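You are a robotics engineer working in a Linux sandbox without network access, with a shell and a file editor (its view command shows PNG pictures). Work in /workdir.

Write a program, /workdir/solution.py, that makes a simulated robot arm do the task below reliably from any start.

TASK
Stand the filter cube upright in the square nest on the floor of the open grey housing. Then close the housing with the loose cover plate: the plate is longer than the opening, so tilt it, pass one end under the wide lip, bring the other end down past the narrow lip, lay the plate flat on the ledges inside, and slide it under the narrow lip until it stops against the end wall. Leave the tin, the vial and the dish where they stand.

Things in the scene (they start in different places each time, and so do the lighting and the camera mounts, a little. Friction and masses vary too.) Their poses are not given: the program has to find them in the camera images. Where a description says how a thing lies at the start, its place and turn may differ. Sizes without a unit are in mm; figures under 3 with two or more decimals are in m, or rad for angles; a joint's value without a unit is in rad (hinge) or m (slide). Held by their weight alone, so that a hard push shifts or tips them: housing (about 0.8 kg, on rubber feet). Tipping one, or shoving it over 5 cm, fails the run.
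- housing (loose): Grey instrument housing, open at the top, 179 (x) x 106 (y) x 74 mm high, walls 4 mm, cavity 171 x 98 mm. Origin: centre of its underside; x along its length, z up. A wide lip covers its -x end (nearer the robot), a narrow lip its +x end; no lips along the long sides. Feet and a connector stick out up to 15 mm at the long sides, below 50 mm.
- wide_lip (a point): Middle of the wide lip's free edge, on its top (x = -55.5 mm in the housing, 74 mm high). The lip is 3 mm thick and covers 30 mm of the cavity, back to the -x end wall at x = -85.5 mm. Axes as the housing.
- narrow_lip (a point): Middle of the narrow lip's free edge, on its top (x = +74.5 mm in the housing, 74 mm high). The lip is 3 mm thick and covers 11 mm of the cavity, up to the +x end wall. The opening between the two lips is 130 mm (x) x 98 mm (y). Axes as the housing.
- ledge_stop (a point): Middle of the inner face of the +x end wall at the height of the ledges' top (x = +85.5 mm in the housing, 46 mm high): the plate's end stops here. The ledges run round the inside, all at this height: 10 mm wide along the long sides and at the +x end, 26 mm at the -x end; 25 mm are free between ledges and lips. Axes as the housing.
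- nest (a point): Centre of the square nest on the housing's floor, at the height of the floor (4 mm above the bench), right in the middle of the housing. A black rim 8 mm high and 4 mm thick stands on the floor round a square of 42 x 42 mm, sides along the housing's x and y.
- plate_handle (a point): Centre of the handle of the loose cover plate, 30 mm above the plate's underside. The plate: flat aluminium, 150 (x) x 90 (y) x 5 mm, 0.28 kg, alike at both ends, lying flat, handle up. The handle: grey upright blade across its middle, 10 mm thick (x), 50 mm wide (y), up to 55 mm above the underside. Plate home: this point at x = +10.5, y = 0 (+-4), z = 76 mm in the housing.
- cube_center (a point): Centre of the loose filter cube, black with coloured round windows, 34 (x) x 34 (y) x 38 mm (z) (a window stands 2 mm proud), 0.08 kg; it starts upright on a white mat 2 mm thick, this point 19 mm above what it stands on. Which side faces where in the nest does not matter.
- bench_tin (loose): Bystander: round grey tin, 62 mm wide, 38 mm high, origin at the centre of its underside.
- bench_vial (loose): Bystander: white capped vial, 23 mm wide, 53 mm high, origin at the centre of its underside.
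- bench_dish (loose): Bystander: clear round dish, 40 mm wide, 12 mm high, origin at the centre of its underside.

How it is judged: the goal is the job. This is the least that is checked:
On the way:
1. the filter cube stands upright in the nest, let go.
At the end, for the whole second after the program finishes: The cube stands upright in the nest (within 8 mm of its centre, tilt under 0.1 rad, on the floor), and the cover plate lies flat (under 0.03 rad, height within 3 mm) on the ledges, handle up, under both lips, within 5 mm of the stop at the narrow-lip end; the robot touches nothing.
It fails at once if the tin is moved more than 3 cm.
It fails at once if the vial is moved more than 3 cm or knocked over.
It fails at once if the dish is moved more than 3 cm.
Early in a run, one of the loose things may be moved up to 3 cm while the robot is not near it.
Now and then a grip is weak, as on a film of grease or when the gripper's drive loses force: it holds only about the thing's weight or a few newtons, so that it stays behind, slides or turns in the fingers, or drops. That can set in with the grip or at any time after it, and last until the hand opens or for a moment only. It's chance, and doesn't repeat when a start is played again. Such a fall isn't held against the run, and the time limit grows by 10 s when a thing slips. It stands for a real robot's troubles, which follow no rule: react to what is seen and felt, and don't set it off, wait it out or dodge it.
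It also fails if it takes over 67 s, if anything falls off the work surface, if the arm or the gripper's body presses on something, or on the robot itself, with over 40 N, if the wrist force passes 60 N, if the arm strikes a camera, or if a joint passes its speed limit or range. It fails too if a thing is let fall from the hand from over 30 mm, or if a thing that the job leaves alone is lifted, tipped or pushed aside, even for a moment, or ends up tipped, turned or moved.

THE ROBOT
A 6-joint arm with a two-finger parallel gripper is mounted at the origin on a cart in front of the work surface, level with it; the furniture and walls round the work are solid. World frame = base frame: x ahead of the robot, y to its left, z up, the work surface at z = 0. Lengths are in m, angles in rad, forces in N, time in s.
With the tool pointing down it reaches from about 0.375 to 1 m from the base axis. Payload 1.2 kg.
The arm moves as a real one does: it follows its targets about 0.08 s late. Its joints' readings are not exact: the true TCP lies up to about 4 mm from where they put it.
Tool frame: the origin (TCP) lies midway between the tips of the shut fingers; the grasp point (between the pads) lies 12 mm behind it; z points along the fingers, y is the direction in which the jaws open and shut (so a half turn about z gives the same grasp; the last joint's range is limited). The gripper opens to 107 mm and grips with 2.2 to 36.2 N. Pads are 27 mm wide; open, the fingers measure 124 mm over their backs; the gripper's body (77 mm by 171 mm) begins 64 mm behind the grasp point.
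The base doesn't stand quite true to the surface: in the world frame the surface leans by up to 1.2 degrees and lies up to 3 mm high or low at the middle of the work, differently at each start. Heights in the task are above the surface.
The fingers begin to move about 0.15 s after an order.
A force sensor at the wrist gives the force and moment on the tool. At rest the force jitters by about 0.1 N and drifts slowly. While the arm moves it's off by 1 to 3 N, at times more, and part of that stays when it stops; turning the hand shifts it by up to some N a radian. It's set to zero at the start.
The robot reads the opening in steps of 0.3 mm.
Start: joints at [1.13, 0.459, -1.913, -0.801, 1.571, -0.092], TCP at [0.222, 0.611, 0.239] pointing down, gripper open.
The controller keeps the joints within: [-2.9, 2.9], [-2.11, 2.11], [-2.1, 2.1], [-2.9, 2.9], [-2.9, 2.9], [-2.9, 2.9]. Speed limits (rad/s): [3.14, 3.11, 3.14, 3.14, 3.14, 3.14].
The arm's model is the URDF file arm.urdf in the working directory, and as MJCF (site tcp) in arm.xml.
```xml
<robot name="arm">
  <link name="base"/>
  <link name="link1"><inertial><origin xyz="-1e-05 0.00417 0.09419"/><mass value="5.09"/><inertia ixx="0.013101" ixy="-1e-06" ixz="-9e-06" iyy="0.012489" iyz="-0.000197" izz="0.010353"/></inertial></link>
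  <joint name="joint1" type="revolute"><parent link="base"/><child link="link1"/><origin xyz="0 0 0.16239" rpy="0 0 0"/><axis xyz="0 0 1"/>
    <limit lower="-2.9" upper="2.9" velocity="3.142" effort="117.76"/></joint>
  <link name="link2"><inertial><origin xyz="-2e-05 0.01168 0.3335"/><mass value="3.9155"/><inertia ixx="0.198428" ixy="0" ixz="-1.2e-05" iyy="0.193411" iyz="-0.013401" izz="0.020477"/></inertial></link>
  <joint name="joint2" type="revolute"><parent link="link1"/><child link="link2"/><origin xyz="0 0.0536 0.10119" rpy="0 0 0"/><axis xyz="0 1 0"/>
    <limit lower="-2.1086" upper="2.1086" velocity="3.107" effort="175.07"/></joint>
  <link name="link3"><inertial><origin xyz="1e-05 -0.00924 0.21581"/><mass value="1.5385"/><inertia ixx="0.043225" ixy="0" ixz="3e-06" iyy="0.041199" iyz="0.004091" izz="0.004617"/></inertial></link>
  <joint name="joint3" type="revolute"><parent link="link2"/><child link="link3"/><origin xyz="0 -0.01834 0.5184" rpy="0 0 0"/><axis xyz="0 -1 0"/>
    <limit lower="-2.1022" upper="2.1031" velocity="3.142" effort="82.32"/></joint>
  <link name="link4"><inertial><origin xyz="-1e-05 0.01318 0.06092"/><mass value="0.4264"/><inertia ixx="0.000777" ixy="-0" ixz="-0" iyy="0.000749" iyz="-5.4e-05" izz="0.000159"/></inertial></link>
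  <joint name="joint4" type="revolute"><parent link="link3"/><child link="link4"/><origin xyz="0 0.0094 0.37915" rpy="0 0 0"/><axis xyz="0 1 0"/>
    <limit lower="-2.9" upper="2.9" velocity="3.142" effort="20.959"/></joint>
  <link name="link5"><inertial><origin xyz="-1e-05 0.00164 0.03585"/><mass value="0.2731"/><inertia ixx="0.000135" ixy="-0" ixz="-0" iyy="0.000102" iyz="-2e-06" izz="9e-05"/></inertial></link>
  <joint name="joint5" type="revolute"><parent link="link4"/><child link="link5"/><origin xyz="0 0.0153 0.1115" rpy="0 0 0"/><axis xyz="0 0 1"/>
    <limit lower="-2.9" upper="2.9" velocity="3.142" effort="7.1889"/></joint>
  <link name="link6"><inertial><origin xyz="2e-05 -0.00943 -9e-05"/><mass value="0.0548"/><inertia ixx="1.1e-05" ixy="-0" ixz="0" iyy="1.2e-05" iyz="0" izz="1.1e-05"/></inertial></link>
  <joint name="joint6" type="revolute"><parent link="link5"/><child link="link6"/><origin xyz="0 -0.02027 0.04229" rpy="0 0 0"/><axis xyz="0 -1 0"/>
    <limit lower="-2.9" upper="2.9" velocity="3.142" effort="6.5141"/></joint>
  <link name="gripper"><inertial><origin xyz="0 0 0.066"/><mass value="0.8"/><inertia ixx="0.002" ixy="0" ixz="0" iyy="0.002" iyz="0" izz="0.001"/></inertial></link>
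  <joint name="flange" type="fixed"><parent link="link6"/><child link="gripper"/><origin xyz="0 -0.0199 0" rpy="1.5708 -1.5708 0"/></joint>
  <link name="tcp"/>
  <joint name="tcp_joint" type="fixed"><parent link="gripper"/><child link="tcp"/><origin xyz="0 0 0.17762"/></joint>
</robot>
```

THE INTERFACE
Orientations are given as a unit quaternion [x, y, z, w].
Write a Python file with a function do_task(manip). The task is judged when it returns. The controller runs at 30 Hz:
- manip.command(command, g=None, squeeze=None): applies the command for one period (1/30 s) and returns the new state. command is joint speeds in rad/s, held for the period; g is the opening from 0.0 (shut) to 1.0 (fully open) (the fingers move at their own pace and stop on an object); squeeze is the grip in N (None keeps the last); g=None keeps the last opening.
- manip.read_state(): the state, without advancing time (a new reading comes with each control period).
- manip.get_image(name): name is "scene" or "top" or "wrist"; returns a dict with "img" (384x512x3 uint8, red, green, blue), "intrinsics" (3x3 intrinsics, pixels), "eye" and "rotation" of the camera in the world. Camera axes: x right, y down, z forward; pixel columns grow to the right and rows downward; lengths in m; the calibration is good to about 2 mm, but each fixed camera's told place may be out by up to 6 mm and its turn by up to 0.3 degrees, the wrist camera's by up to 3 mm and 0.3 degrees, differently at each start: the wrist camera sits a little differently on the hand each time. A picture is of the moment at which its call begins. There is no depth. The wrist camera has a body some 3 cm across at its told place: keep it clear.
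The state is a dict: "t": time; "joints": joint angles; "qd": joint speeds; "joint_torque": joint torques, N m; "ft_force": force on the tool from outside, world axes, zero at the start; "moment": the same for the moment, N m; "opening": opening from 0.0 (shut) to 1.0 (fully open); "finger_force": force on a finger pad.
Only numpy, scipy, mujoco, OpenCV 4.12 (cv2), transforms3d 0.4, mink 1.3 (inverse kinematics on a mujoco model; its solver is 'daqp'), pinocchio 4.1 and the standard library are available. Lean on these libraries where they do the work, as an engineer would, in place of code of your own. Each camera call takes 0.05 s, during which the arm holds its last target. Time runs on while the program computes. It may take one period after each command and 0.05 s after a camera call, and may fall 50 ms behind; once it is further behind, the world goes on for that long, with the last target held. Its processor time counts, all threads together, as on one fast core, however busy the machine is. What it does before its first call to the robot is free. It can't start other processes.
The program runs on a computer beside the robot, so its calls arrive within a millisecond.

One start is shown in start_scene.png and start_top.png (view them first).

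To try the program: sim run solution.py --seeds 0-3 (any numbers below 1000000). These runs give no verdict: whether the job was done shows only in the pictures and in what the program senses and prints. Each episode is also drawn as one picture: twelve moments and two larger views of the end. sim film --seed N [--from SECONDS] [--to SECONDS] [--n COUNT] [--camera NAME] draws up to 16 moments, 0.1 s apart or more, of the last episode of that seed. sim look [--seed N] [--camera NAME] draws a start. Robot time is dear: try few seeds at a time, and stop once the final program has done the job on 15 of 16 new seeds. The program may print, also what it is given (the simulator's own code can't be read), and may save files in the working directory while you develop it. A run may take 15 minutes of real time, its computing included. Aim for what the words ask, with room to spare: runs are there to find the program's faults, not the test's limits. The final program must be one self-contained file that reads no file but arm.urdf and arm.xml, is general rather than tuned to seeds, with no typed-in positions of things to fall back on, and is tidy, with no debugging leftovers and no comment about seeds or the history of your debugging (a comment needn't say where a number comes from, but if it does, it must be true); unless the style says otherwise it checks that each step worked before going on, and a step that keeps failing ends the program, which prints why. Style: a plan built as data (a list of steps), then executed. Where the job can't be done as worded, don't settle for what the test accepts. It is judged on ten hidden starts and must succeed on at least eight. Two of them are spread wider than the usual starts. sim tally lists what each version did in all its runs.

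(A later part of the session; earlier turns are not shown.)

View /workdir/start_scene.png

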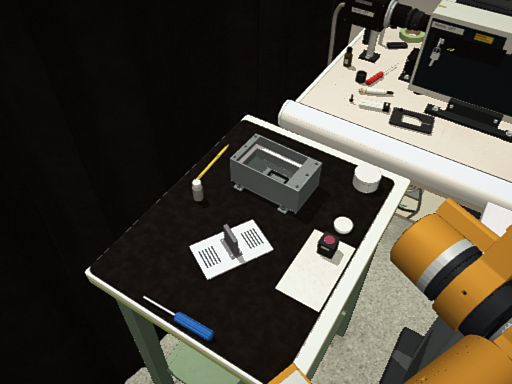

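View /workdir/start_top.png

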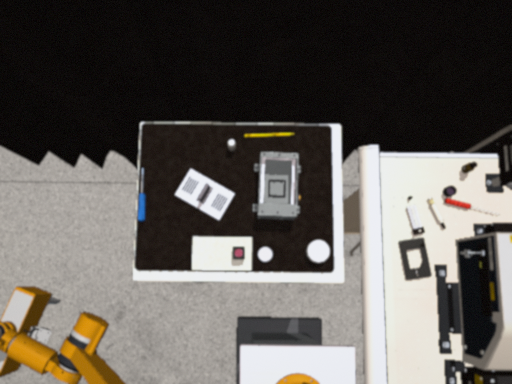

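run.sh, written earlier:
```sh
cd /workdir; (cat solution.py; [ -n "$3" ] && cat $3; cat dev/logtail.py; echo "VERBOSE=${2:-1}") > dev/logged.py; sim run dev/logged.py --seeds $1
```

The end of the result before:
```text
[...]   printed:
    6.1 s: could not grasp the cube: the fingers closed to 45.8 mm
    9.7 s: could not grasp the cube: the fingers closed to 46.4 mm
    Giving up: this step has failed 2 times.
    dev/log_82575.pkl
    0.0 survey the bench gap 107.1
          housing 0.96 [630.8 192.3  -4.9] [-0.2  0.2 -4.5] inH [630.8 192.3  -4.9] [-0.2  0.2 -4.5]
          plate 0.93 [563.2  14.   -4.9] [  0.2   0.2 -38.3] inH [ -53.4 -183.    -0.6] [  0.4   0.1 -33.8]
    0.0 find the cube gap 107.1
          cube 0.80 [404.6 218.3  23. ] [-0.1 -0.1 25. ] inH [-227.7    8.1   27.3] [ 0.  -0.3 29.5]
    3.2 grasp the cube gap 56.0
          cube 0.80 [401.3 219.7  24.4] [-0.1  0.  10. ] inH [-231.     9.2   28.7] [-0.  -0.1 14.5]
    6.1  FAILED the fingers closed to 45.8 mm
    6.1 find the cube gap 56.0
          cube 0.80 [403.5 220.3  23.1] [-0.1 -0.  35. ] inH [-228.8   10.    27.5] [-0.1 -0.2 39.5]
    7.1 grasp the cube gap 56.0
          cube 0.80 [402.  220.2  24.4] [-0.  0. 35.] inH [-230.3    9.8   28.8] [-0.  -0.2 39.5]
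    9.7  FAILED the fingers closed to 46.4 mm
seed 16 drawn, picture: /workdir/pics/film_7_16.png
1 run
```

```bash
cd /workdir; sed -i "s/\['intrinsics'\]\[0\]\[0\]\*1000)/['eye'][0]*1e7)/" dev/logtail.py; python - <<'E'
import sys;sys.path.insert(0,'dev');from ed import Ed
e=Ed()
e.f('cube_model','''
def cube_model():
    """Origin: centre. The red window is on top; rounded edges make the outline a little smaller."""
    block = np.outer(np.array([CUBE_WIDTH / 2, CUBE_WIDTH / 2, CUBE_HALF_HEIGHT]) - 0.3, (-1, 1))
    body = Body("cube", [block])
    body.outline(block, EITHER, 3)
    body.disc((0, 0, CUBE_HALF_HEIGHT), WINDOW_RADIUS, BRIGHT, 32, REDNESS)
    return body
''')
e.f('locate','''
def locate(body, guesses, offsets, step, view, freedom, keep=2):
    """Search coarsely, then finely round the best places, and return the best refined fit."""
    fits = []
    for pose in search(body, guesses, offsets, step, view, keep):
        spins = [pose @ turn(Z * angle) for angle in span(4 * DEG, 2 * DEG)]
        near = span(2 * step, step / 3)
        nearby = grid(near, near, span(0.06, 0.015)) @ np.array([X, Y, pose[:3, 3] - view.eye])
        pose, = search(body, spins, nearby, step / 3, view, 1)
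        fits.append(refine(body, pose, view, freedom, (3, 2, 2, 1.5)))
        if fits[-1].support > GOOD_SUPPORT:
            break
    return max(fits, key=lambda fit: fit.support)
''')
e.r("span(0.06, 0.015)) @ np.array([X, Y, pose[:3, 3] - view.eye])","span(12 * MM, 3 * MM)) @ np.array([X, Y, unit(pose[:3, 3] - view.eye)])")
e.f('locate_near','''
def locate_near(body, guess, view):
    """Fit a standing thing that may have been nudged since the guess was made."""
    spins = [guess @ turn(Z * angle) for angle in span(24 * DEG, 6 * DEG)]
    near = span(48 * MM, 4 * MM)
    return locate(body, spins, grid(near, near, span(10 * MM, 10 * MM)), 4 * MM, view, STANDING, keep=4)
''')
e.f('refine','''
def refine(body, guess, view, freedom, reaches=(5, 3, 2, 1.5)):
    """Pull a pose onto the edges in the picture by robust least squares."""
    scale = np.array(freedom) * np.repeat([MM, DEG], 3)

    def pose_at(state):
        change = state * scale
        return guess @ shift(change[:3]) @ turn(change[3:])

    def residuals(state, points, pixels, normals):
        errors = ((view.project(transform(pose_at(state), points)) - pixels) * normals).sum(1)
        softened = np.sign(errors) * np.sqrt(np.log1p((errors / 0.5) ** 2))
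        return np.concatenate([0.6 * softened, state])

    state = np.zeros(6)
    for reach in reaches:
        *found, distances = view.nearest_edges(body, pose_at(state), reach)
        state = least_squares(residuals, state, args=[part[np.isfinite(distances)] for part in found], max_nfev=6).x
    distances = view.nearest_edges(body, pose_at(state), 1.5)[3]
    return Fit(pose_at(state), (distances < 0.8).sum() / max(len(distances), 50))
''')
e.f('search','''
def search(body, guesses, offsets, step, view, keep):
    """The `keep` best distinct poses among all guesses moved by all offsets, which are `step` apart."""
    spread = max(1, round(0.6 * step / view.pixel_size(guesses[0][:3, 3] + offsets.mean(0))))
    scores = np.array([view.match(body, guess, offsets, spread) for guess in guesses])
    poses = []
    for _ in range(keep):
        i, j = np.unravel_index(scores.argmax(), scores.shape)
        poses.append(shift(offsets[j]) @ guesses[i])
        scores[i, np.linalg.norm(offsets - offsets[j], axis=1) < 2.5 * step] = -1
    return poses
''')
for a in('top','scene','view','job.check_grip(CUBE)','job.check_grip(PLATE)'):e.t=e.t.replace(f', [{a}]',f', {a}')
e.r("fits[-1].support > 0.8:","fits[-1].support > GOOD_SUPPORT:")
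e.r("fits[0].support < 0.8:","fits[0].support < GOOD_SUPPORT:")
e.r("MIN_SUPPORT = 0.5\n","MIN_SUPPORT, GOOD_SUPPORT = 0.5, 0.8\n")
e.w()
E
cat > dev/a.py <<'E'
exec(open('solution.py').read());exec(open('dev/t.py').read())
L,S=pickle.load(open('dev/p2.pkl','rb'))
W=[View(i,[(hand_model(s['opening']*107),ARM.forward(s['joints']))]) for n,i,s in L if n=='wrist'][1:]
r=np.random.default_rng(0)
for k in [0,1,2,3,4,7,11]:f=locate_cube(W[k]);print(show(f.pose),f.support)
for b,g,ks in[(HOUSING,level([.544,.028,.005],-.23),[5,6]),(PLATE,level([.636,.297,.008],.7),[7,8,9,10,11])]:
    for k in ks:
        t=time.time();F=[locate_near(b,g@mm(*r.uniform(-1,1,3)*(30,30,15))@turn(r.uniform(-1,1,3)*(.02,.02,.3)),W[k]) for i in range(12)]
        print(b.name,np.array([f.support for f in F]),np.ptp([f.pose[:3,3] for f in F],axis=0)*1000,(time.time()-t)/12)
E
python dev/a.py && sh dev/run.sh 1
```

```text
[422.15 199.62  25.04] [0.7  0.25 6.6 ] 0.94
[431.47 213.63  26.73] [0.53 0.43 6.47] 0.95
[429.91 211.24  25.98] [ 1.01 -0.39  6.7 ] 0.92
[428.15 212.28  26.74] [ 0.82 -0.4   6.96] 0.98
[429.62 216.13  25.36] [ 0.08 -0.03  6.66] 0.8904109589041096
[430.35 213.47  26.19] [-0.13 -0.66  6.9 ] 0.96
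[431.19 213.25  25.15] [ 0.6  -0.07  6.37] 0.93
housing [0.94 0.94 0.94 0.94 0.95 0.95 0.94 0.94 0.94 0.95 0.94 0.94] [0.09 0.05 0.04] 0.2240002155303955
housing [0.92 0.92 0.93 0.92 0.92 0.93 0.92 0.93 0.92 0.92 0.93 0.92] [0.07 0.03 0.04] 0.2054531971613566
plate [0.96 0.96 0.96 0.96 0.96 0.97 0.96 0.96 0.96 0.96 0.96 0.96] [0.22 0.15 0.42] 0.14710561434427896
plate [0.99 0.99 0.99 0.99 0.99 0.99 0.99 0.99 0.99 0.99 0.99 0.99] [0.1  0.08 0.25] 0.15339595079421997
plate [1.   1.   1.   1.   1.   1.   0.99 1.   0.99 1.   1.   1.  ] [0.06 0.09 0.25] 0.18881267309188843
plate [0.99 0.99 0.99 0.99 0.99 0.99 0.99 0.99 0.99 0.99 0.99 0.99] [0.05 0.05 0.18] 0.18382457892100015
plate [0.98 0.98 0.97 0.98 0.99 0.97 0.98 0.98 0.98 0.98 0.98 0.98] [0.63 0.13 1.17] 0.11366677284240723
seed 1: ran (27.79 s, 2.04 s of it while the program computed)
  peaks (forces smoothed over 0.04 s; joint_speed as a share of its limit): {'wrist_N': 4.81, 'joint_speed': 0.73}
  printed:
    [-0.1 -1.1  1.5] 0.02437933111338215
    26.3 s: the cube is in the nest and the housing is closed
    dev/log_37955.pkl
    0.0 survey the bench gap 107.1
          housing 0.96 [555.  323.8  -6.4] [ 0.5  0.9 13. ] inH [555.  323.8  -6.4] [ 0.5  0.9 13. ]
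          plate 0.98 [588.5  65.3 -12.9] [  0.5   0.4 -15.1] inH [ -25.4 -259.5   -4.5] [  0.5  -0.6 -28.1]
    0.0 find the cube gap 107.1
          cube 0.93 [416.7 184.5  24.5] [-0.6  1.2 17.6] inH [-166.6 -104.4   29.3] [-1.2  0.4  4.6]
    3.5 grasp the cube gap 56.0
          cube 0.94 [416.4 184.5  25.3] [-0.5  0.9 17. ] inH [-166.8 -104.4   30.1] [-1.1  0.1  4. ]
    5.6 lift the cube gap 33.9
          cube 0.99 [420.3 186.2  38. ] [-0.5  0.8 17.1] inH [-162.9 -103.4   42.8] [-1.1 -0.1  4.1]   grip [-0.6  2.7  5.5] [ 0.1 -0.1 89.5]
    6.1 carry the cube over the nest gap 33.9
          cube 0.98 [557.4 322.8 109.8] [ 0.6  0.6 12.9] inH [  0.2  -0.4 116.2] [ 0.1 -0.3 -0.1]   grip [-0.6  2.7  5.5] [ 0.1 -0.3 89.4]
          housing 0.84 [552.2 329.    3.6] [ 0.5  1.1 13.5] inH [-1.8  5.8  9.9] [-0.1  0.2  0.6]
    7.8 lower the cube gap 33.9
          cube 0.95 [553.1 328.8  44.4] [ 0.5  1.1 13.5] inH [ 0.  -0.  40.8] [ 0.  -0.  -0.1]   grip [-0.5  2.7  5.7] [ 0.1 -0.3 89.4]
          housing 0.74 [552.2 329.1   3.6] [ 0.8  1.1 13.4] inH [0.  0.1 0. ] [ 0.3  0.  -0.1]
    9.0 seat the cube gap 33.9
          touch True after 12.8 of 16.0 peak 5.8 end 4.3
    11.3 check the cube gap 56.0
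          housing 0.77 [552.2 328.8   3.6] [ 0.4  1.1 13.5] inH [-0.  -0.3 -0. ] [-0.4 -0.   0.1]
          cube 0.91 [552.8 329.1  25. ] [-0.3  1.4 14.8] inH [ 0.3  0.3 21.5] [-0.7  0.3  1.3]
    12.3 find the plate gap 56.0
          plate 0.87 [585.1  75.1   3.2] [ -0.1   0.5 -14.9] inH [ -27.3 -254.4    0.9] [  0.1  -0.7 -28.4]
    14.0 grasp the plate gap 35.9
          plate 0.87 [585.2  75.1   3.1] [ -0.2   0.7 -14.9] inH [ -27.3 -254.4    0.8] [ -0.1  -0.4 -28.4]
    16.3 lift the plate gap 9.9
          plate 0.84 [589.2  74.7  16.5] [ -0.3  -0.  -14.7] inH [ -23.7 -255.7   14.2] [ -0.1  -1.2 -28.2]   grip [ -0.1   2.4 -15.2] [-0.2 -0.2 90.3]
    16.8 carry the plate over the housing gap 9.9
          plate 0.75 [583.  335.9 107.2] [  0.3 -10.7  13.3] inH [ 29.5   0.4 104.3] [ -0.1 -11.8  -0.2]   grip [ -0.3   2.4 -15. ] [-0.4  0.  90.1]
          housing 0.70 [551.5 328.6   2.9] [ 0.3  1.1 13.3] inH [-0.7 -0.1 -0.7] [-0.1 -0.1 -0.2]
    18.8 pass the plate under the wide lip gap 9.9
          plate 0.86 [547.5 327.7  71.3] [  0.3 -10.3  13.3] inH [-5.3  0.4 68.3] [ -0.  -11.4   0. ]   grip [ -0.5   2.5 -14.7] [-0.4  0.7 90.1]
    20.8 lay the plate on the ledges gap 9.9
          touch True after 3.1 of 9.0 peak 5.5 end 3.8
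          plate 0.91 [547.6 325.8  51.2] [ 0.9  1.1 13.6] inH [-5.3 -1.5 48.2] [0.6 0.1 0.2]   grip [  1.1   2.3 -14.5] [ 0.2  0.9 90.3]
    23.0 slide the plate to the stop gap 15.8
          touch True after 18.8 of 22.7 peak 5.4 end 3.8
    25.4 check the plate gap 35.9
          plate 0.86 [563.5 330.2  50.8] [ 1.4  1.3 13.6] inH [11.2 -1.  48.1] [1.1 0.3 0.3]
          housing 0.76 [552.5 328.8   3.4] [ 0.2  0.7 13.5] inH [1.  0.  0.5] [-0.1 -0.4  0.1]
seed 1 drawn, picture: /workdir/pics/film_8_1.png
1 run
```

```bash
cd /workdir; cat > dev/a.py <<'E'
exec(open('solution.py').read());exec(open('dev/t.py').read())
G=load(37955);I=[]
for n,k,p,s in G['fits'][8:]:
    v=vw(G,k);I.append(draw(v,BODY[n],p,500))
mont(I,4)
for nm in(37955,82575):
 G=load(nm)
 for n,k,p,s in G['fits'][2:]:
  if n=='cube':continue
  o=[]
  for k1 in(-.06,-.04,-.02,0,.02,.04,.06):
    a,t,r,s=G['shots'][k];v=View(dict(r,img=cv2.undistort(r['img'],np.array(r['intrinsics']),np.array([k1,0,0,0.]))),vw(G,k).screens)
    f=refine(BODY[n],p,v,LOOSE,(2,2,1.5));d=v.nearest_edges(BODY[n],f.pose,1.5)[3];o.append(np.percentile(np.minimum(d,9),45))
  print(n,np.array(o))
E
python dev/a.py
```

View /workdir/dev/m.png

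View /workdir/pics/film_8_1.png

```text
housing [0.36 0.33 0.35 0.34 0.29 0.3  0.37]
housing [0.62 0.46 0.41 0.44 0.44 0.47 0.51]
housing [0.32 0.31 0.29 0.26 0.25 0.31 0.38]
plate [0.12 0.14 0.14 0.14 0.15 0.17 0.17]
plate [0.15 0.14 0.15 0.17 0.19 0.2  0.2 ]
plate [0.16 0.14 0.23 0.22 0.23 0.23 0.27]
plate [0.19 0.2  0.25 0.22 0.19 0.18 0.19]
housing [0.99 0.97 1.02 1.02 1.03 1.24 1.25]
plate [0.35 0.29 0.28 0.32 0.33 0.34 0.32]
plate [0.2  0.16 0.16 0.17 0.23 0.15 0.17]
plate [0.21 0.22 0.21 0.26 0.23 0.26 0.33]
housing [0.86 0.96 0.92 0.81 0.86 0.73 0.74]
```

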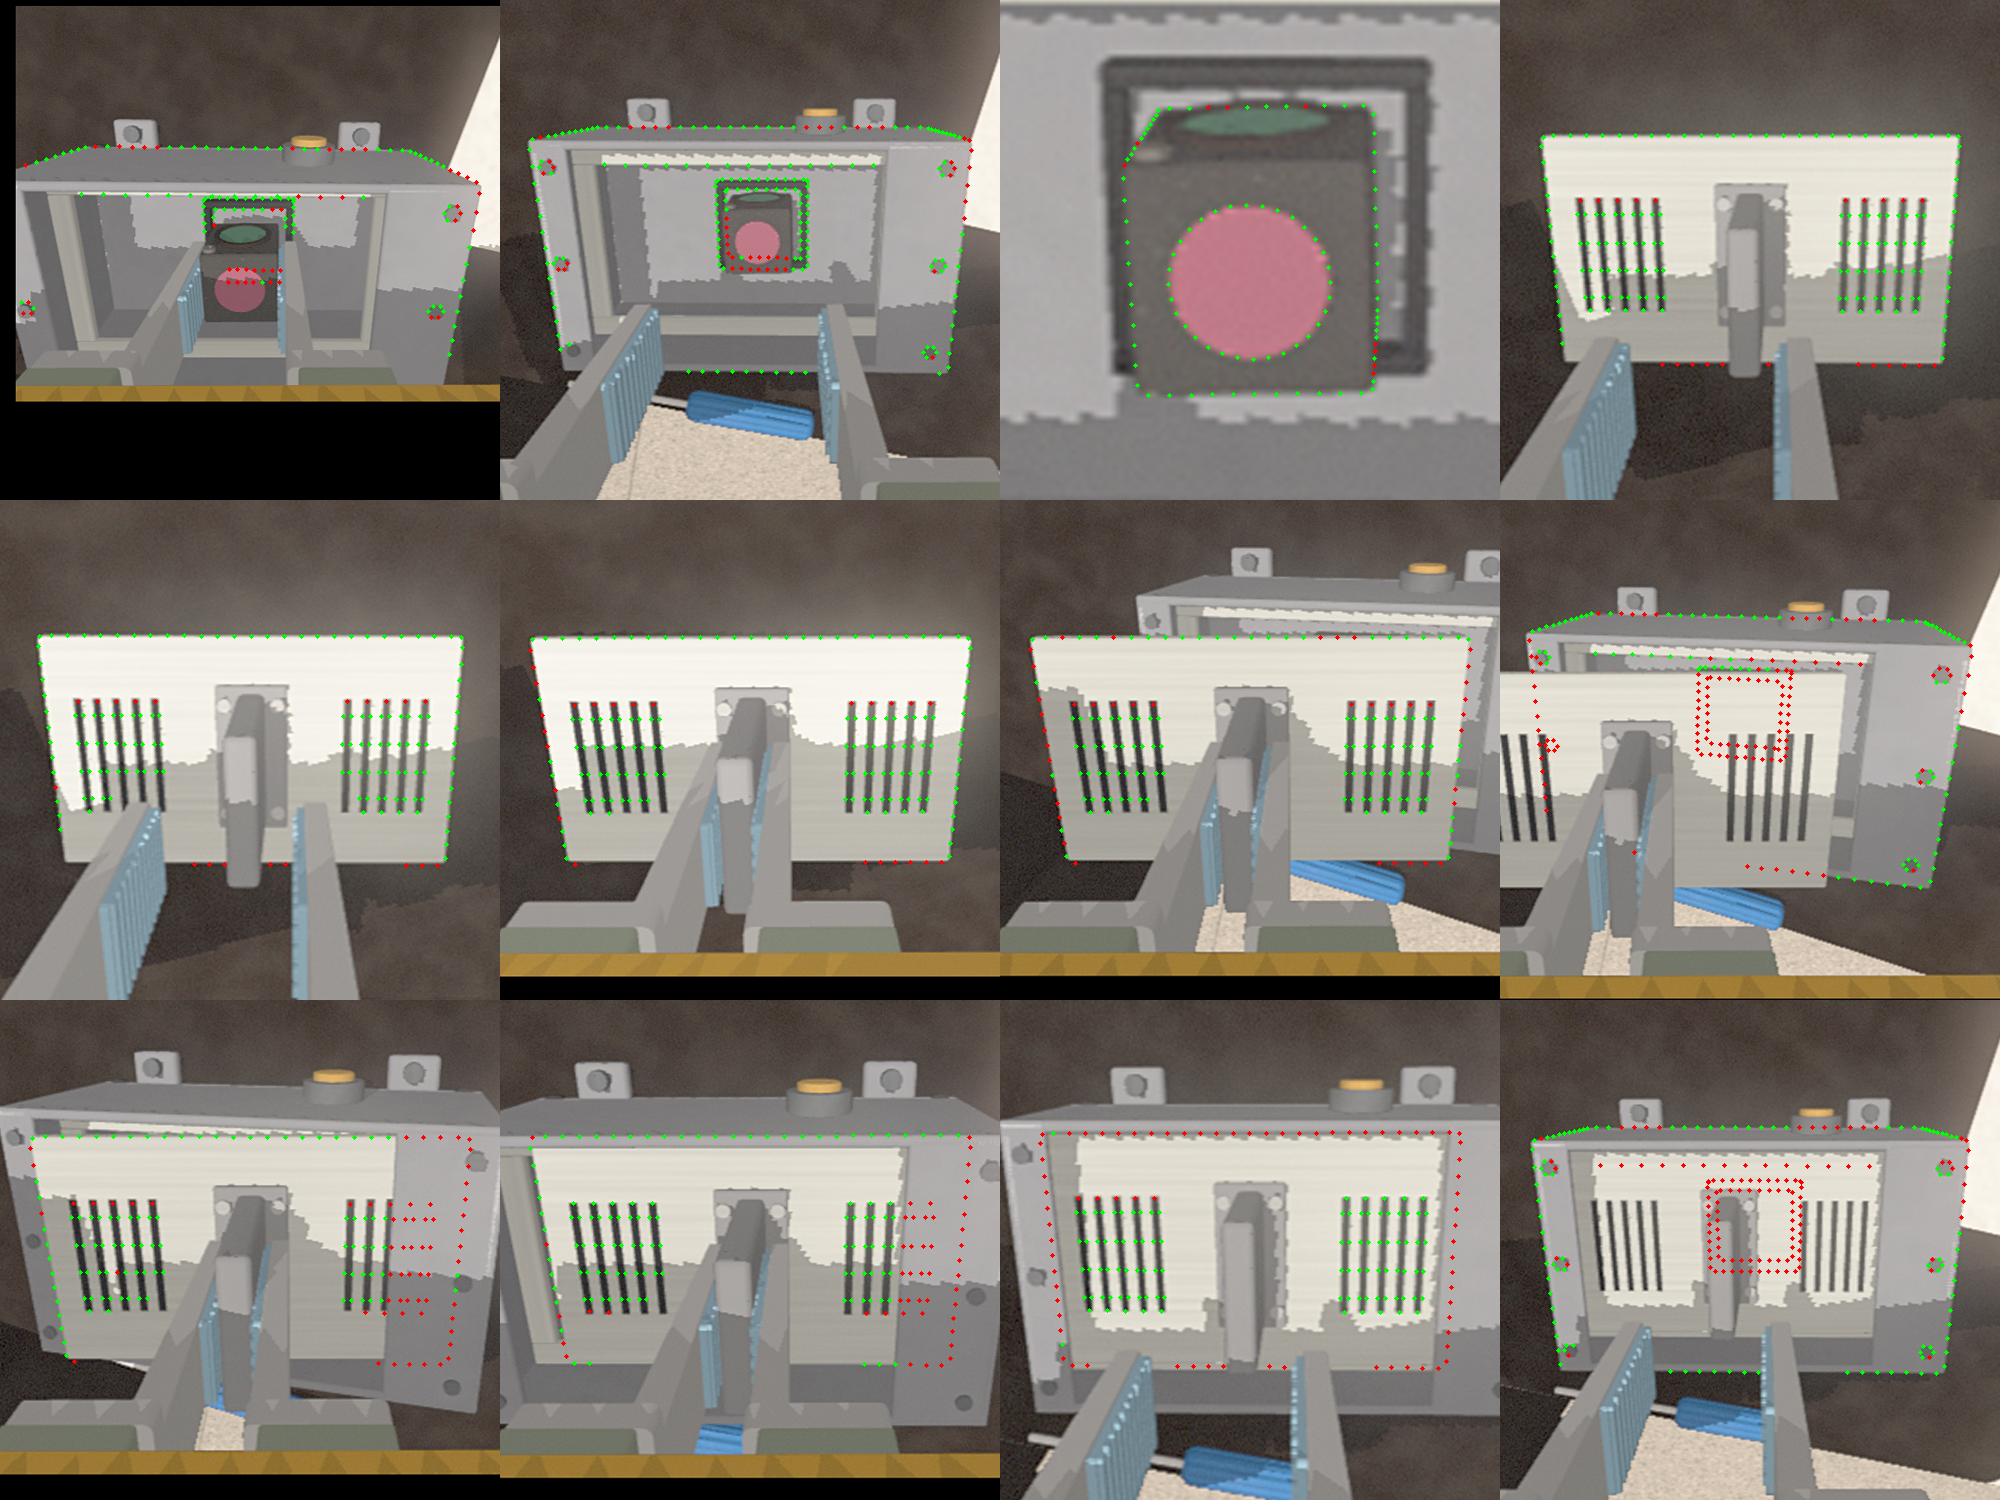

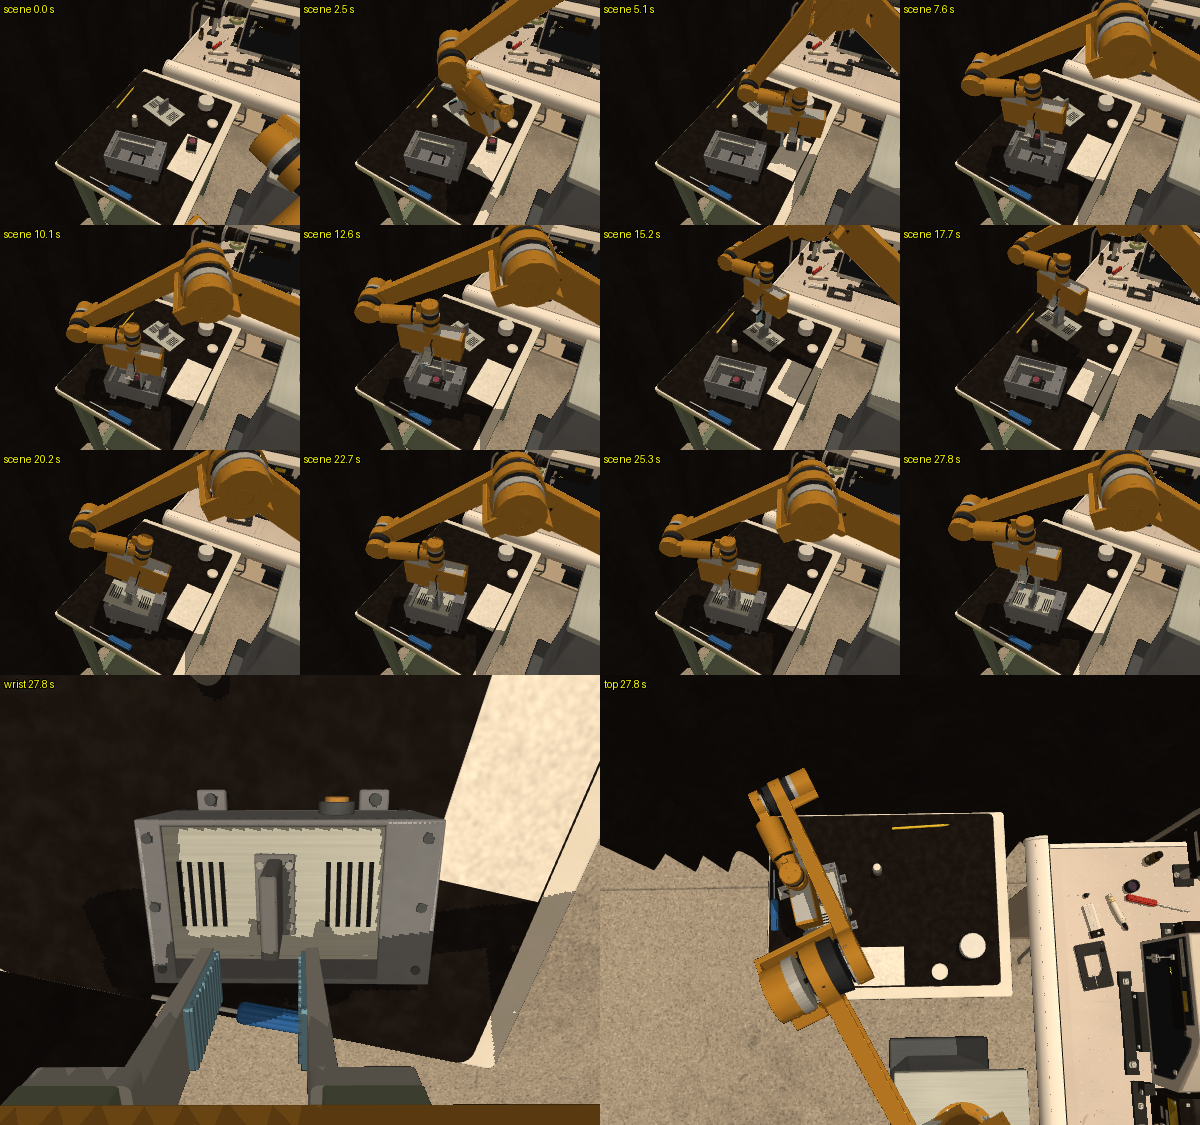

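```bash
cd /workdir; python - <<'E'
import sys;sys.path.insert(0,'dev');from ed import Ed
e=Ed()
e.r("    body.outline(sheet, BRIGHT, 6)\n","""    for s in (-1, 1):
        body.line((-PLATE_HALF, 45 * s, 5), (PLATE_HALF, 45 * s, 5), -s * Y, (Z, 0 * Z), BRIGHT, 6)
        body.line((PLATE_HALF * s, -45, 5), (PLATE_HALF * s, 45, 5), -s * X, (Z, 0 * Z), BRIGHT, 4)
""")
e.r("self.red = (red > 1.35 * green + 6) & (blue > 0.95 * green)","self.red = (red > 1.15 * green + 14) & (red + 2 * blue > 3 * green + 25) & (red > blue)")
e.r("""    def __init__(self, name, boxes):
        self.name = name
""","""    def __init__(self, name, boxes, min_support=0.5):
        self.name = name
        self.min_support = min_support  # a fit with less support is not believed
""")
e.r("(5, 55))])","(5, 55))], min_support=0.66)")
e.r('Body("housing", boxes)','Body("housing", boxes, min_support=0.45)')
e.r("MIN_SUPPORT, GOOD_SUPPORT = 0.5, 0.8","GOOD_SUPPORT = 0.8")
e.r("best.support > MIN_SUPPORT","best.support > CUBE.min_support")
e.r("fit.support < MIN_SUPPORT","fit.support < body.min_support")
e.r("STANDING, keep=4)\n","""STANDING, keep=3)


def locate_fallen_plate(guess, view):
    \"\"\"Fit the plate near the guess, wherever it lies or leans between the bench and the housing's top.\"\"\"
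    leans = [Y * angle for angle in span(24 * DEG, 12 * DEG)] + [X * angle * DEG for angle in (-40, -20, 20, 40)]
    guesses = [level((*guess[:2, 3], 0), yaw_of(guess) + spin) @ turn(lean)
               for spin, lean in product(span(35 * DEG, 7 * DEG), leans)]
    near = span(72 * MM, 6 * MM)
    offsets = grid(near, near, np.linspace(0, HOUSING_TOP * MM, 5))
    best = Fit(guess, 0)
    for pose in search(PLATE, guesses, offsets, 6 * MM, view, 10):
        for _ in range(2):
            pose = locate(PLATE, [pose], np.zeros((1, 3)), 5 * MM, view, LOOSE, keep=1).pose
            fit = refine(PLATE, pose, view, LOOSE, (8, 6, 4, 3, 2, 1.5))
            pose, best = fit.pose, max(best, fit, key=lambda each: each.support)
        if best.support > 0.88:
            break
    return best
""")
e.r('''def locate_held(''','''def locate_blank_cube(place, floor, view):
    """Fit the cube by its outline alone, lying or upside down near the place; None unless it is clear."""
    guesses = [level((*place[:2], floor + CUBE_HALF_HEIGHT * MM), spin * DEG) @ turn(X * roll * DEG)
               for roll, spins in ((180, range(0, 90, 10)), (90, range(0, 360, 10))) for spin in spins]
    near = span(90 * MM, 3 * MM)
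    fit = locate(CUBE, guesses, grid(near, near), 3 * MM, view, (5,) * 6, keep=8)
    return fit if fit.support > 0.7 else None


def locate_held(''')
e.r("""            if stop():
""","""            if stop():
""")
i=e.t.index("# ---------------------------------------------------------------- the steps")
e.t=e.t[:i]+'''# ---------------------------------------------------------------- the steps

CLEAR_HEIGHT = 0.145  # the empty fingers pass over everything, even the plate lying on the housing
CUBE_GAP, HANDLE_GAP = 54, 36  # mm between the pads on the way to a grasp
CUBE_DEPTH = 6  # mm by which the finger tips pass the cube's centre
HANDLE_TIP = 15  # mm from the plate's underside to the finger tips
MAX_SKEW = 18 * DEG  # a cube held more askew than this leaves the hand no room in the housing
MAX_ROLL = 62 * DEG  # how far the hand can lean while it sets the cube on the bench
JAWS_ALONG_X = turn(Z * -np.pi / 2) @ DOWN
NEST = mm(0, 0, FLOOR + CUBE_HALF_HEIGHT)
PLATE_HOME = mm(END_WALL - PLATE_HALF, 0, LEDGE)
BENCH = Body("bench", [((-1000, 1000), (-1000, 1000), (-200, 0))])


def plate_at(x, z, tilt):
    """The plate in the housing, from where its -x end's lower edge is (mm) and its tilt (degrees)."""
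    return mm(x, 0, z) @ turn(-Y * tilt * DEG) @ mm(PLATE_HALF, 0, 0)


PLATE_ABOVE = plate_at(-44, HOUSING_TOP + 14, 12)
PLATE_DIPPED = plate_at(-44, LEDGE + 12, 12)
PLATE_TUCKED = plate_at(-79, LEDGE + 5.5, 12)
PLATE_LEVEL = plate_at(-80.5, LEDGE + 4.5, 0)


class Job:
    """The arm and what is known of the things."""

    def __init__(self, manip):
        self.arm = Arm(manip)
        self.poses = {}  # body -> pose in the world
        self.bystanders = []
        self.held = None  # the body last grasped
        self.grip = None  # its pose in the tool frame
        self.free_spot = None  # where the cube's centre was when it was first grasped

    def view(self, camera="wrist"):
        """A picture, in which the hand and the housing may hide things."""
        screens = [(hand_model(self.arm.gap), self.arm.tool)]
        if HOUSING in self.poses:
            screens.append((HOUSING, self.poses[HOUSING]))
        return View(self.arm.manip.get_image(camera), screens)

    def look_at(self, pose, yaw, ahead=-15):
        """A wrist picture from above the pose, the tool at this yaw and `ahead` mm along its x."""
        for folded, spin in product((True, False), (0, 0.6, -0.6)):
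            goal = level((*pose[:2, 3], CLEAR_HEIGHT), yaw + spin) @ DOWN @ mm(ahead, 0, 0)
            if self.arm.reach(goal, folded, 12 * DEG) is not None:
                self.arm.travel(goal, CLEAR_HEIGHT, folded, FAST)
                return self.view()
        raise StepFailed(f"{pose[:3, 3].round(3)} is out of reach")

    def look_into_housing(self):
        return self.look_at(self.poses[HOUSING], yaw_of(self.poses[HOUSING] @ JAWS_ALONG_X))

    def accept(self, body, fit):
        if fit is None or fit.support < body.min_support:
            raise StepFailed(f"the {body.name} is not to be seen")
        self.poses[body] = fit.pose

    def track(self, body, view):
        self.accept(body, locate_near(body, self.poses[body], view))

    def in_housing(self, body):
        return inverse(self.poses[HOUSING]) @ self.poses[body]

    def tool_for(self, place):
        """The tool pose that puts the held thing at a place given in the housing's frame."""
        return self.poses[HOUSING] @ place @ inverse(self.grip)

    def choose(self, body, options, gap):
        """From (cost, tool pose) options, a cheap one in reach with room for the hand, and its branch."""
        obstacles = [item for item in self.poses.items() if item[0] is not body] + self.bystanders
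        obstacles.append((BENCH, self.poses[HOUSING] @ mm(0, 0, -8)))
        points, ranked = hand_points(gap), []
        for cost, tool in options:
            room = clearance(transform(tool, points), obstacles) / MM
            swing = abs(yaw_of(inverse(self.poses[HOUSING] @ JAWS_ALONG_X) @ tool))
            if room > 0:
                ranked.append((cost + swing - 2 * min(room, 8), tool))
        ranked.sort(key=lambda entry: entry[0])
        for folded, (_, tool) in product((True, False), ranked):
            joints = self.arm.reach(tool, folded, 2.5 * DEG)
            if joints is not None and abs(joints[5]) < JOINT_RANGES[5, 1] - 0.15:
                return tool, folded
        raise StepFailed(f"there is no room for the hand at the {body.name}")

    def grasp(self, body, options, gap, widths, sides):
        """Stand over a grasp until a fresh picture agrees with it, then reach down and close."""
        for _ in range(3):
            before = self.poses[body]
            tool, folded = self.choose(body, options(before), gap)
            self.arm.set_gap(gap, wait=False)
            self.arm.travel(tool @ mm(0, 0, -55), CLEAR_HEIGHT, folded, FAST)
            self.track(body, self.view())
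            offset, rotvec = difference(before, self.poses[body])
            if np.linalg.norm(offset) < 8 * MM and np.linalg.norm(rotvec) < 6 * DEG:
                break
        else:
            raise StepFailed(f"the {body.name} does not keep still")
        tool = self.poses[body] @ inverse(before) @ tool
        self.arm.move([tool @ mm(0, 0, -47), tool], NEAR)
        self.arm.close_on(*widths)
        # Of the thing's equivalent frames, take the one that agrees with JAWS_ALONG_X.
        grip = inverse(self.arm.tool) @ self.poses[body]
        self.grip = min((grip @ turn(Z * 2 * np.pi * k / sides) for k in range(sides)), key=lambda g: g[1, 0])
        self.held = body

    def check_grip(self):
        """Measure the thing in the fingers; returns the picture, in which it now screens others."""
        if not holding(self):
            raise StepFailed("it slipped out of the fingers")
        view, tool = self.view(), self.arm.tool
        self.accept(self.held, locate_held(self.held, tool, self.grip, view))
        self.grip = inverse(tool) @ self.poses[self.held]
        view.screens.append((self.held, self.poses[self.held]))
        return view

    def test_lift(self, offsets, gap):
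        """Move the thing a little and see that it comes along; if not, set it down and let go."""
        start, grip = self.arm.tool, self.grip
        try:
            self.arm.move([shift(offset) @ start for offset in offsets], CAREFUL)
            self.check_grip()
            offset, rotvec = difference(grip, self.grip)
            if offset[2] > 4 * MM or abs(rotvec[1]) > 6 * DEG:
                raise StepFailed(f"the {self.held.name} slid in the fingers")
            if self.arm.state["finger_force"] < SQUEEZE / 3:
                raise StepFailed("the grip is weak")
        except StepFailed:
            if holding(self):
                self.arm.touch(-Z, self.arm.tool[2, 3] - self.poses[HOUSING][2, 3] - 12 * MM, 4, 2 * TOUCH)
            self.arm.set_gap(gap)
            raise

    def note_last_place(self):
        """After a failure, a thing that was in the hand is to be looked for at the hand."""
        if self.held is not None:
            self.poses[self.held] = self.arm.tool @ self.grip
            if not holding(self):
                self.held = None

    def let_go(self, gap):
        self.arm.set_gap(gap)
        self.note_last_place()


def holding(job):
    return job.arm.held_gap is not None


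def held_straight(job):
    return tilt_of(DOWN @ job.grip) < MAX_SKEW


def cube_seated(job):
    error = inverse(NEST) @ job.in_housing(CUBE)
    return not holding(job) and abs(error[:3, 3]).max() < 6 * MM and tilt_of(error) < 0.07


def plate_laid(job):
    error = inverse(PLATE_HOME) @ job.in_housing(PLATE)
    return (abs(error[:3, 3]) < np.array([26, 9, 5]) * MM).all() and tilt_of(error) < 0.06


def survey(job):
    """Rough poses of everything, taken to stand on the plane z = 0."""
    top, scene = job.view("top"), job.view("scene")
    for body, half_range in ((HOUSING, 78 * DEG), (PLATE, 90 * DEG)):
        job.accept(body, locate_anywhere(body, span(half_range, 6 * DEG), top, scene))
        pose = job.poses[body]
        scene.screens.append((body, pose))
        job.poses[body] = level(scene.at_height(scene.project(pose[:3, 3]), 0), yaw_of(pose))
    cube = cube_place(top)
    if cube is None:
        raise StepFailed("the cube is not to be seen")
    spins = [cube @ turn(Z * spin) for spin in span(45 * DEG, 7.5 * DEG)]
    near = span(3 * MM, 1.5 * MM)
    job.poses[CUBE], = search(CUBE, spins, grid(near, near), 2 * MM, top, 1)
    job.bystanders = locate_bystanders(top, job.poses.items())


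def cube_sightings(job):
    """Ever wider looks for the cube; yields a fit or None for each."""
    place = job.poses[CUBE]
    yaw = (yaw_of(place) + np.pi / 4) % (np.pi / 2) - 3 * np.pi / 4
    views = [job.look_at(place, yaw)]
    yield locate_cube(views[0])
    job.arm.set_gap(FULL_GAP, wait=False)
    for quarter in (0, -1, 1, 2):  # on its side, it shows its top window to one side only
        for camera in ("top", "scene"):
            seen = cube_place(job.view(camera))
            if seen is not None:
                place = seen
                break
        views.append(job.look_at(place, yaw + quarter * np.pi / 2, ahead=55))
        yield locate_cube(views[-1])
    for view in views:
        yield locate_blank_cube(place[:3, 3], job.poses[HOUSING][2, 3], view)


def find_cube(job):
    job.accept(CUBE, next(filter(None, cube_sightings(job)), None))
    if job.free_spot is None:
        job.free_spot = job.poses[CUBE][:3, 3]
    elif over(HOUSING, job.poses[HOUSING], job.poses[CUBE][:3, 3]):
        job.track(HOUSING, job.look_into_housing())


def cube_grasps(cube):
    """Grasps on two of the cube's sides, from along its axis (the cheapest) or from round about it."""
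    options = []
    for side, pitch, depth in product(range(4), range(-165, 181, 15), (CUBE_DEPTH, -CUBE_DEPTH)):
        tool = cube @ turn(Z * side * np.pi / 2) @ DOWN @ turn(Y * pitch * DEG) @ mm(0, 0, depth)
        lean = tilt_of(tool @ DOWN)
        if lean < 35 * DEG and pitch * DEG > -2 * MAX_SKEW:  # righting it must swing the camera up, not down
            options.append((abs(pitch) / 5 + lean / DEG / 6 + (CUBE_DEPTH - depth) / 2, tool))
    return options


def grasp_cube(job):
    job.grasp(CUBE, cube_grasps, CUBE_GAP, (CUBE_WIDTH - 3, 2 * CUBE_HALF_HEIGHT + 1.5), 4)


def right_cube(job):
    """Set a cube that is held askew down on the free spot, leaning so that it comes to rest upright."""
    skew = np.arctan2(job.grip[0, 2], -job.grip[2, 2])
    roll = min(skew if skew > -3 * np.pi / 4 else np.pi, MAX_ROLL)
    corners = grid(*CUBE.boxes[0])
    options = []
    for yaw in range(0, 360, 20):
        cube = level(job.free_spot, yaw * DEG) @ DOWN @ turn(Y * roll) @ shift(-job.grip[:3, 3]) @ job.grip
        sunk = job.free_spot[2] - CUBE_HALF_HEIGHT * MM - transform(cube, corners)[:, 2].min()
        tool = shift(Z * (sunk + 10 * MM)) @ cube @ inverse(job.grip)
        options.append((10 * abs(tool[:3, 2] @ unit(job.free_spot)), tool))  # leaning sideways is easiest
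    tool, folded = job.choose(CUBE, options, CUBE_GAP)
    job.arm.move([mm(0, 0, 5) @ job.arm.tool, mm(0, 0, 5) @ job.arm.tool @ mm(0, 0, -50)], NEAR)
    job.arm.travel(tool, CLEAR_HEIGHT, folded, CARRY)
    job.arm.touch(-Z, 22 * MM, 3, 1.5 * TOUCH)
    job.let_go(CUBE_GAP)


def lift_cube(job):
    job.test_lift([12 * MM * Z], CUBE_GAP)


def carry_cube(job):
    goal = job.tool_for(mm(0, 0, HOUSING_TOP + 18) @ NEST)
    job.arm.travel(goal, goal[2, 3], job.arm.branch_for([job.tool_for(NEST)]), CARRY)
    job.track(HOUSING, job.check_grip())
    if not held_straight(job):
        raise StepFailed("the cube turned in the fingers")


def lower_cube(job):
    goal = job.tool_for(mm(0, 0, RIM_TOP + 6) @ NEST)
    job.arm.travel(goal, job.arm.tool[2, 3], job.arm.branch_for([goal]), NEAR)
    job.accept(HOUSING, refine(HOUSING, job.poses[HOUSING], job.check_grip(), CLAMPED))


def seat_cube(job):
    job.arm.move([job.tool_for(mm(0, 0, RIM_TOP) @ NEST)], CAREFUL)
    touched = job.arm.touch(-job.poses[HOUSING][:3, 2], (RIM_TOP + 4) * MM, 4)
    height = difference(job.tool_for(NEST), job.arm.tool)[0][2] / MM
    if touched and height > 4:
        raise StepFailed(f"the cube stopped {height:.0f} mm above the floor")
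    job.let_go(CUBE_GAP)


def check_cube(job):
    view = job.look_into_housing()
    job.accept(CUBE, locate_cube(view))
    view.screens.append((CUBE, job.poses[CUBE]))
    job.track(HOUSING, view)
    if not cube_seated(job):
        raise StepFailed("the cube does not stand in the nest")


def plate_grasps(plate):
    return [(0, plate @ mm(0, 0, HANDLE_TIP) @ turn(Z * end * np.pi) @ JAWS_ALONG_X) for end in range(2)]


def find_plate(job):
    guess, along = job.poses[PLATE], yaw_of(job.poses[HOUSING])
    view = job.look_at(guess, along + (yaw_of(guess) - along + np.pi / 2) % np.pi - np.pi)
    fit = locate_near(PLATE, guess, view)
    if fit.support < GOOD_SUPPORT:
        job.arm.set_gap(FULL_GAP)
        fit = max(fit, locate_fallen_plate(guess, job.view()), key=lambda each: each.support)
    if fit.support < PLATE.min_support:  # the next try starts from what the fixed cameras see
        job.look_at(level((*WORK_AREA[:, 0] + (0.15, 0.2), 0), 0), along - np.pi / 2)
        job.accept(PLATE, locate_anywhere(PLATE, span(90 * DEG, 6 * DEG), job.view("top"), job.view("scene")))
    job.accept(PLATE, fit)


def grasp_plate(job):
    job.grasp(PLATE, plate_grasps, HANDLE_GAP, (HANDLE_THICKNESS - 3, HANDLE_THICKNESS + 3), 2)


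def lift_plate(job):
    """Lift the plate; if one end has dipped into the housing, draw it out from under the lip."""
    plate = job.poses[PLATE]
    uphill = plate[:3, 0] * np.sign(plate[2, 0])
    low_end = plate[:3, 3] - PLATE_HALF * MM * uphill
    depth = HOUSING_TOP * MM - transform(inverse(job.poses[HOUSING]), low_end)[2]
    if over(HOUSING, job.poses[HOUSING], low_end) and depth > 6 * MM:
        job.test_lift([3 * MM * Z, 3 * MM * Z + 36 * MM * uphill], HANDLE_GAP)
    else:
        job.test_lift([12 * MM * Z], HANDLE_GAP)


def carry_plate(job):
    goal = job.tool_for(PLATE_ABOVE)
    places = (PLATE_DIPPED, PLATE_TUCKED, PLATE_LEVEL, PLATE_HOME)
    job.arm.travel(goal, goal[2, 3], job.arm.branch_for([job.tool_for(place) for place in places]), CARRY)
    job.track(HOUSING, job.check_grip())


def tuck_plate(job):
    places = (mm(0, 0, -5) @ PLATE_ABOVE, PLATE_DIPPED, PLATE_TUCKED)
    job.arm.move([job.tool_for(place) for place in places], CAREFUL, 7)
    job.check_grip()


def lay_plate(job):
    job.arm.move([job.tool_for(PLATE_TUCKED), job.tool_for(PLATE_LEVEL)], CAREFUL, 7)
    job.arm.touch(-job.poses[HOUSING][:3, 2], 9 * MM, 4)
    job.check_grip()
    if not plate_laid(job):
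        raise StepFailed("the plate does not lie on the ledges")


def slide_plate(job):
    """With the plate lying under its own weight, push its handle with one finger until it stops."""
    job.check_grip()
    job.let_go(HANDLE_THICKNESS + 6)
    way = PLATE_HOME[0, 3] - job.in_housing(PLATE)[0, 3] + (job.arm.gap - HANDLE_THICKNESS) / 2 * MM
    job.arm.touch(job.poses[HOUSING][:3, 0], way + 4 * MM, 4.5)
    job.arm.set_gap(HANDLE_GAP)


def check_plate(job):
    view = job.look_into_housing()
    job.accept(PLATE, locate_near(PLATE, job.poses[HOUSING] @ PLATE_HOME, view))
    view.screens.append((PLATE, job.poses[PLATE]))
    job.track(HOUSING, view)
    short = (PLATE_HOME[0, 3] - job.in_housing(PLATE)[0, 3]) / MM
    if not plate_laid(job):
        raise StepFailed("the plate does not lie on the ledges")
    if abs(short) > 2.5:
        raise StepFailed(f"the plate is {short:.1f} mm short of the stop")
    print(f"The plate lies on the ledges, {abs(short):.1f} mm from the stop.")


# ---------------------------------------------------------------- the plan

@dataclass(frozen=True)
class Step:
    name: str
    action: Callable  # raises StepFailed if it did not work
    back_to: str  # where the plan goes on after a failure
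    skip_if: tuple = ()  # tests of the job, any of which makes the step needless
    repair: bool = False  # a repair goes back even when it worked


SURVEY, FIND_CUBE, FIND_PLATE = "survey the bench", "find the cube", "find the plate"
PLAN = [
    Step(SURVEY, survey, SURVEY),
    Step(FIND_CUBE, find_cube, FIND_CUBE, (holding,)),
    Step("grasp the cube", grasp_cube, FIND_CUBE, (cube_seated, holding)),
    Step("stand the cube upright", right_cube, FIND_CUBE, (cube_seated, held_straight), repair=True),
    Step("lift the cube", lift_cube, FIND_CUBE, (cube_seated,)),
    Step("carry the cube over the nest", carry_cube, FIND_CUBE, (cube_seated,)),
    Step("lower the cube into the housing", lower_cube, FIND_CUBE, (cube_seated,)),
    Step("seat the cube", seat_cube, FIND_CUBE, (cube_seated,)),
    Step("confirm that the cube is in the nest", check_cube, FIND_CUBE),
    Step(FIND_PLATE, find_plate, FIND_PLATE, (holding,)),
    Step("grasp the plate", grasp_plate, FIND_PLATE, (holding,)),
    Step("lift the plate", lift_plate, FIND_PLATE, (plate_laid,)),
    Step("carry the plate over the housing", carry_plate, FIND_PLATE, (plate_laid,)),
    Step("pass the plate under the wide lip", tuck_plate, FIND_PLATE, (plate_laid,)),
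    Step("lay the plate on the ledges", lay_plate, FIND_PLATE, (plate_laid,)),
    Step("slide the plate to the stop", slide_plate, FIND_PLATE),
    Step("confirm that the housing is closed", check_plate, FIND_PLATE),
]
MAX_SETBACKS = 4


def do_task(manip):
    job = Job(manip)
    names = [step.name for step in PLAN]
    setbacks = dict.fromkeys(names, 0)
    index = 0
    while index < len(PLAN):
        step = PLAN[index]
        index += 1
        if any(test(job) for test in step.skip_if):
            continue
        try:
            step.action(job)
            if not step.repair:
                continue
            reason = f"had to {step.name}"
        except StepFailed as failure:
            reason = f"could not {step.name}: {failure}"
        print(f"{job.arm.state['t']:.1f} s: {reason}")
        setbacks[step.name] += 1
        if setbacks[step.name] == MAX_SETBACKS:
            print(f"Giving up after {MAX_SETBACKS} tries: {reason}")
            return
        job.note_last_place()
        index = names.index(step.back_to)
    print("Done: the cube is in the nest and the housing is closed.")
'''
e.w()
E
cat > dev/a.py <<'E'
exec(open('solution.py').read());exec(open('dev/t.py').read())
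G=load(37955)
print([round(s['finger_force'],1) for s in G['states'][::12]])
# sign conventions
for p in(30,-30):
    g=inverse(DOWN@turn(Y*p*DEG));sk=np.arctan2(g[0,2],-g[2,2]);print(p,'top in tool',g[:3,2],sk/DEG,tilt_of(DOWN@turn(Y*sk)@g)/DEG,tilt_of(DOWN@turn(-Y*sk)@g)/DEG,'cam z',(DOWN@turn(-Y*sk))[2,0])
r=np.random.default_rng(0);H=None
for n,k,p,s in G['fits'][2:]:
    if n=='housing':H=p;continue
    v=vw(G,k)
    if H is not None:v.screens.append((HOUSING,H))
    if n=='cube':f=locate_cube(v);print(show(f.pose),f.support,v.red.sum());continue
    f=refine(PLATE,p,v,LOOSE);print(show(inverse(H)@f.pose),f.support)
    t=time.time();F=[locate_fallen_plate(p@mm(*r.uniform(-50,50,3))@turn(Z*r.uniform(-.5,.5)),v) for i in range(3)];print('   ',[(round(float(x.support),2),round(float(np.linalg.norm(x.pose[:3,3]-f.pose[:3,3])*1000),1)) for x in F],(time.time()-t)/3)
E
python dev/a.py
```

```text
[0.0, 0.0, 0.0, 0.0, 0.0, 0.0, 0.0, 0.0, 0.0, 0.0, 0.0, 31.9, 31.9, 31.9, 31.9, 31.9, 31.9, 31.9, 31.9, 31.9, 31.9, 31.9, 31.9, 31.9, 0.0, 0.0, 0.0, 0.0, 0.0, 0.0, 0.0, 0.0, 0.0, 0.0, 0.0, 0.0, 32.0, 32.0, 32.0, 32.0, 32.0, 32.0, 32.0, 32.0, 32.0, 32.0, 32.0, 32.0, 32.0, 32.0, 32.0, 0.0, 0.4, 0.3, 0.3, 0.3, 1.9, 0.0, 0.0, 0.0]
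30 top in tool [ 0.5   0.   -0.87] 29.999999999999996 0.0 59.99999999999999 cam z -0.49999999999999994
-30 top in tool [-0.5   0.   -0.87] -29.999999999999996 0.0 59.99999999999999 cam z 0.49999999999999994
[416.67 184.61  24.36] [-0.51  1.25 17.66] 0.94 869
[416.45 184.43  25.4 ] [-0.46  0.92 17.01] 0.94 1132
[420.33 186.14  38.17] [-0.44  0.63 16.81] 0.9886363636363636 1733
[557.37 322.74 109.9 ] [ 0.5   0.53 12.75] 0.9772727272727273 1725
[553.15 328.69  44.59] [ 0.4   0.73 13.12] 0.9431818181818182 1729
[552.85 329.16  24.9 ] [-0.26  1.37 14.76] 0.92 760
[ -27.65 -255.13    0.82] [ -0.16  -0.42 -28.41] 0.9444444444444444
    [(0.94, 0.0), (0.94, 0.0), (0.94, 0.0)] 1.7202064196268718
[ -27.67 -255.19    0.76] [ -0.18  -0.43 -28.42] 0.9691358024691358
    [(0.97, 0.0), (0.97, 0.0), (0.97, 0.0)] 2.088067054748535
[ -24.18 -256.73   14.2 ] [ -0.01  -0.8  -28.16] 0.9649122807017544
    [(0.96, 0.0), (0.96, 0.0), (0.96, 0.0)] 1.6582264105478923
[ 29.57  -0.81 104.11] [ -0.31 -11.68  -0.08] 0.8362573099415205
    [(0.45, 27.5), (0.5, 35.8), (0.46, 28.7)] 3.420769214630127
[-5.37 -0.78 68.95] [  0.47 -10.38   0.25] 0.963302752293578
    [(0.74, 14.3), (0.95, 0.0), (0.96, 0.0)] 1.746585210164388
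[-5.25 -1.56 48.51] [1.29 0.75 0.5 ] 0.9393939393939394
    [(0.94, 0.0), (0.93, 0.0), (0.94, 0.0)] 1.6508719126383464
[11.16 -0.96 48.21] [4.35 0.5  0.39] 0.9823008849557522
    [(0.98, 0.0), (0.98, 0.0), (0.98, 0.0)] 1.5163966814676921
```

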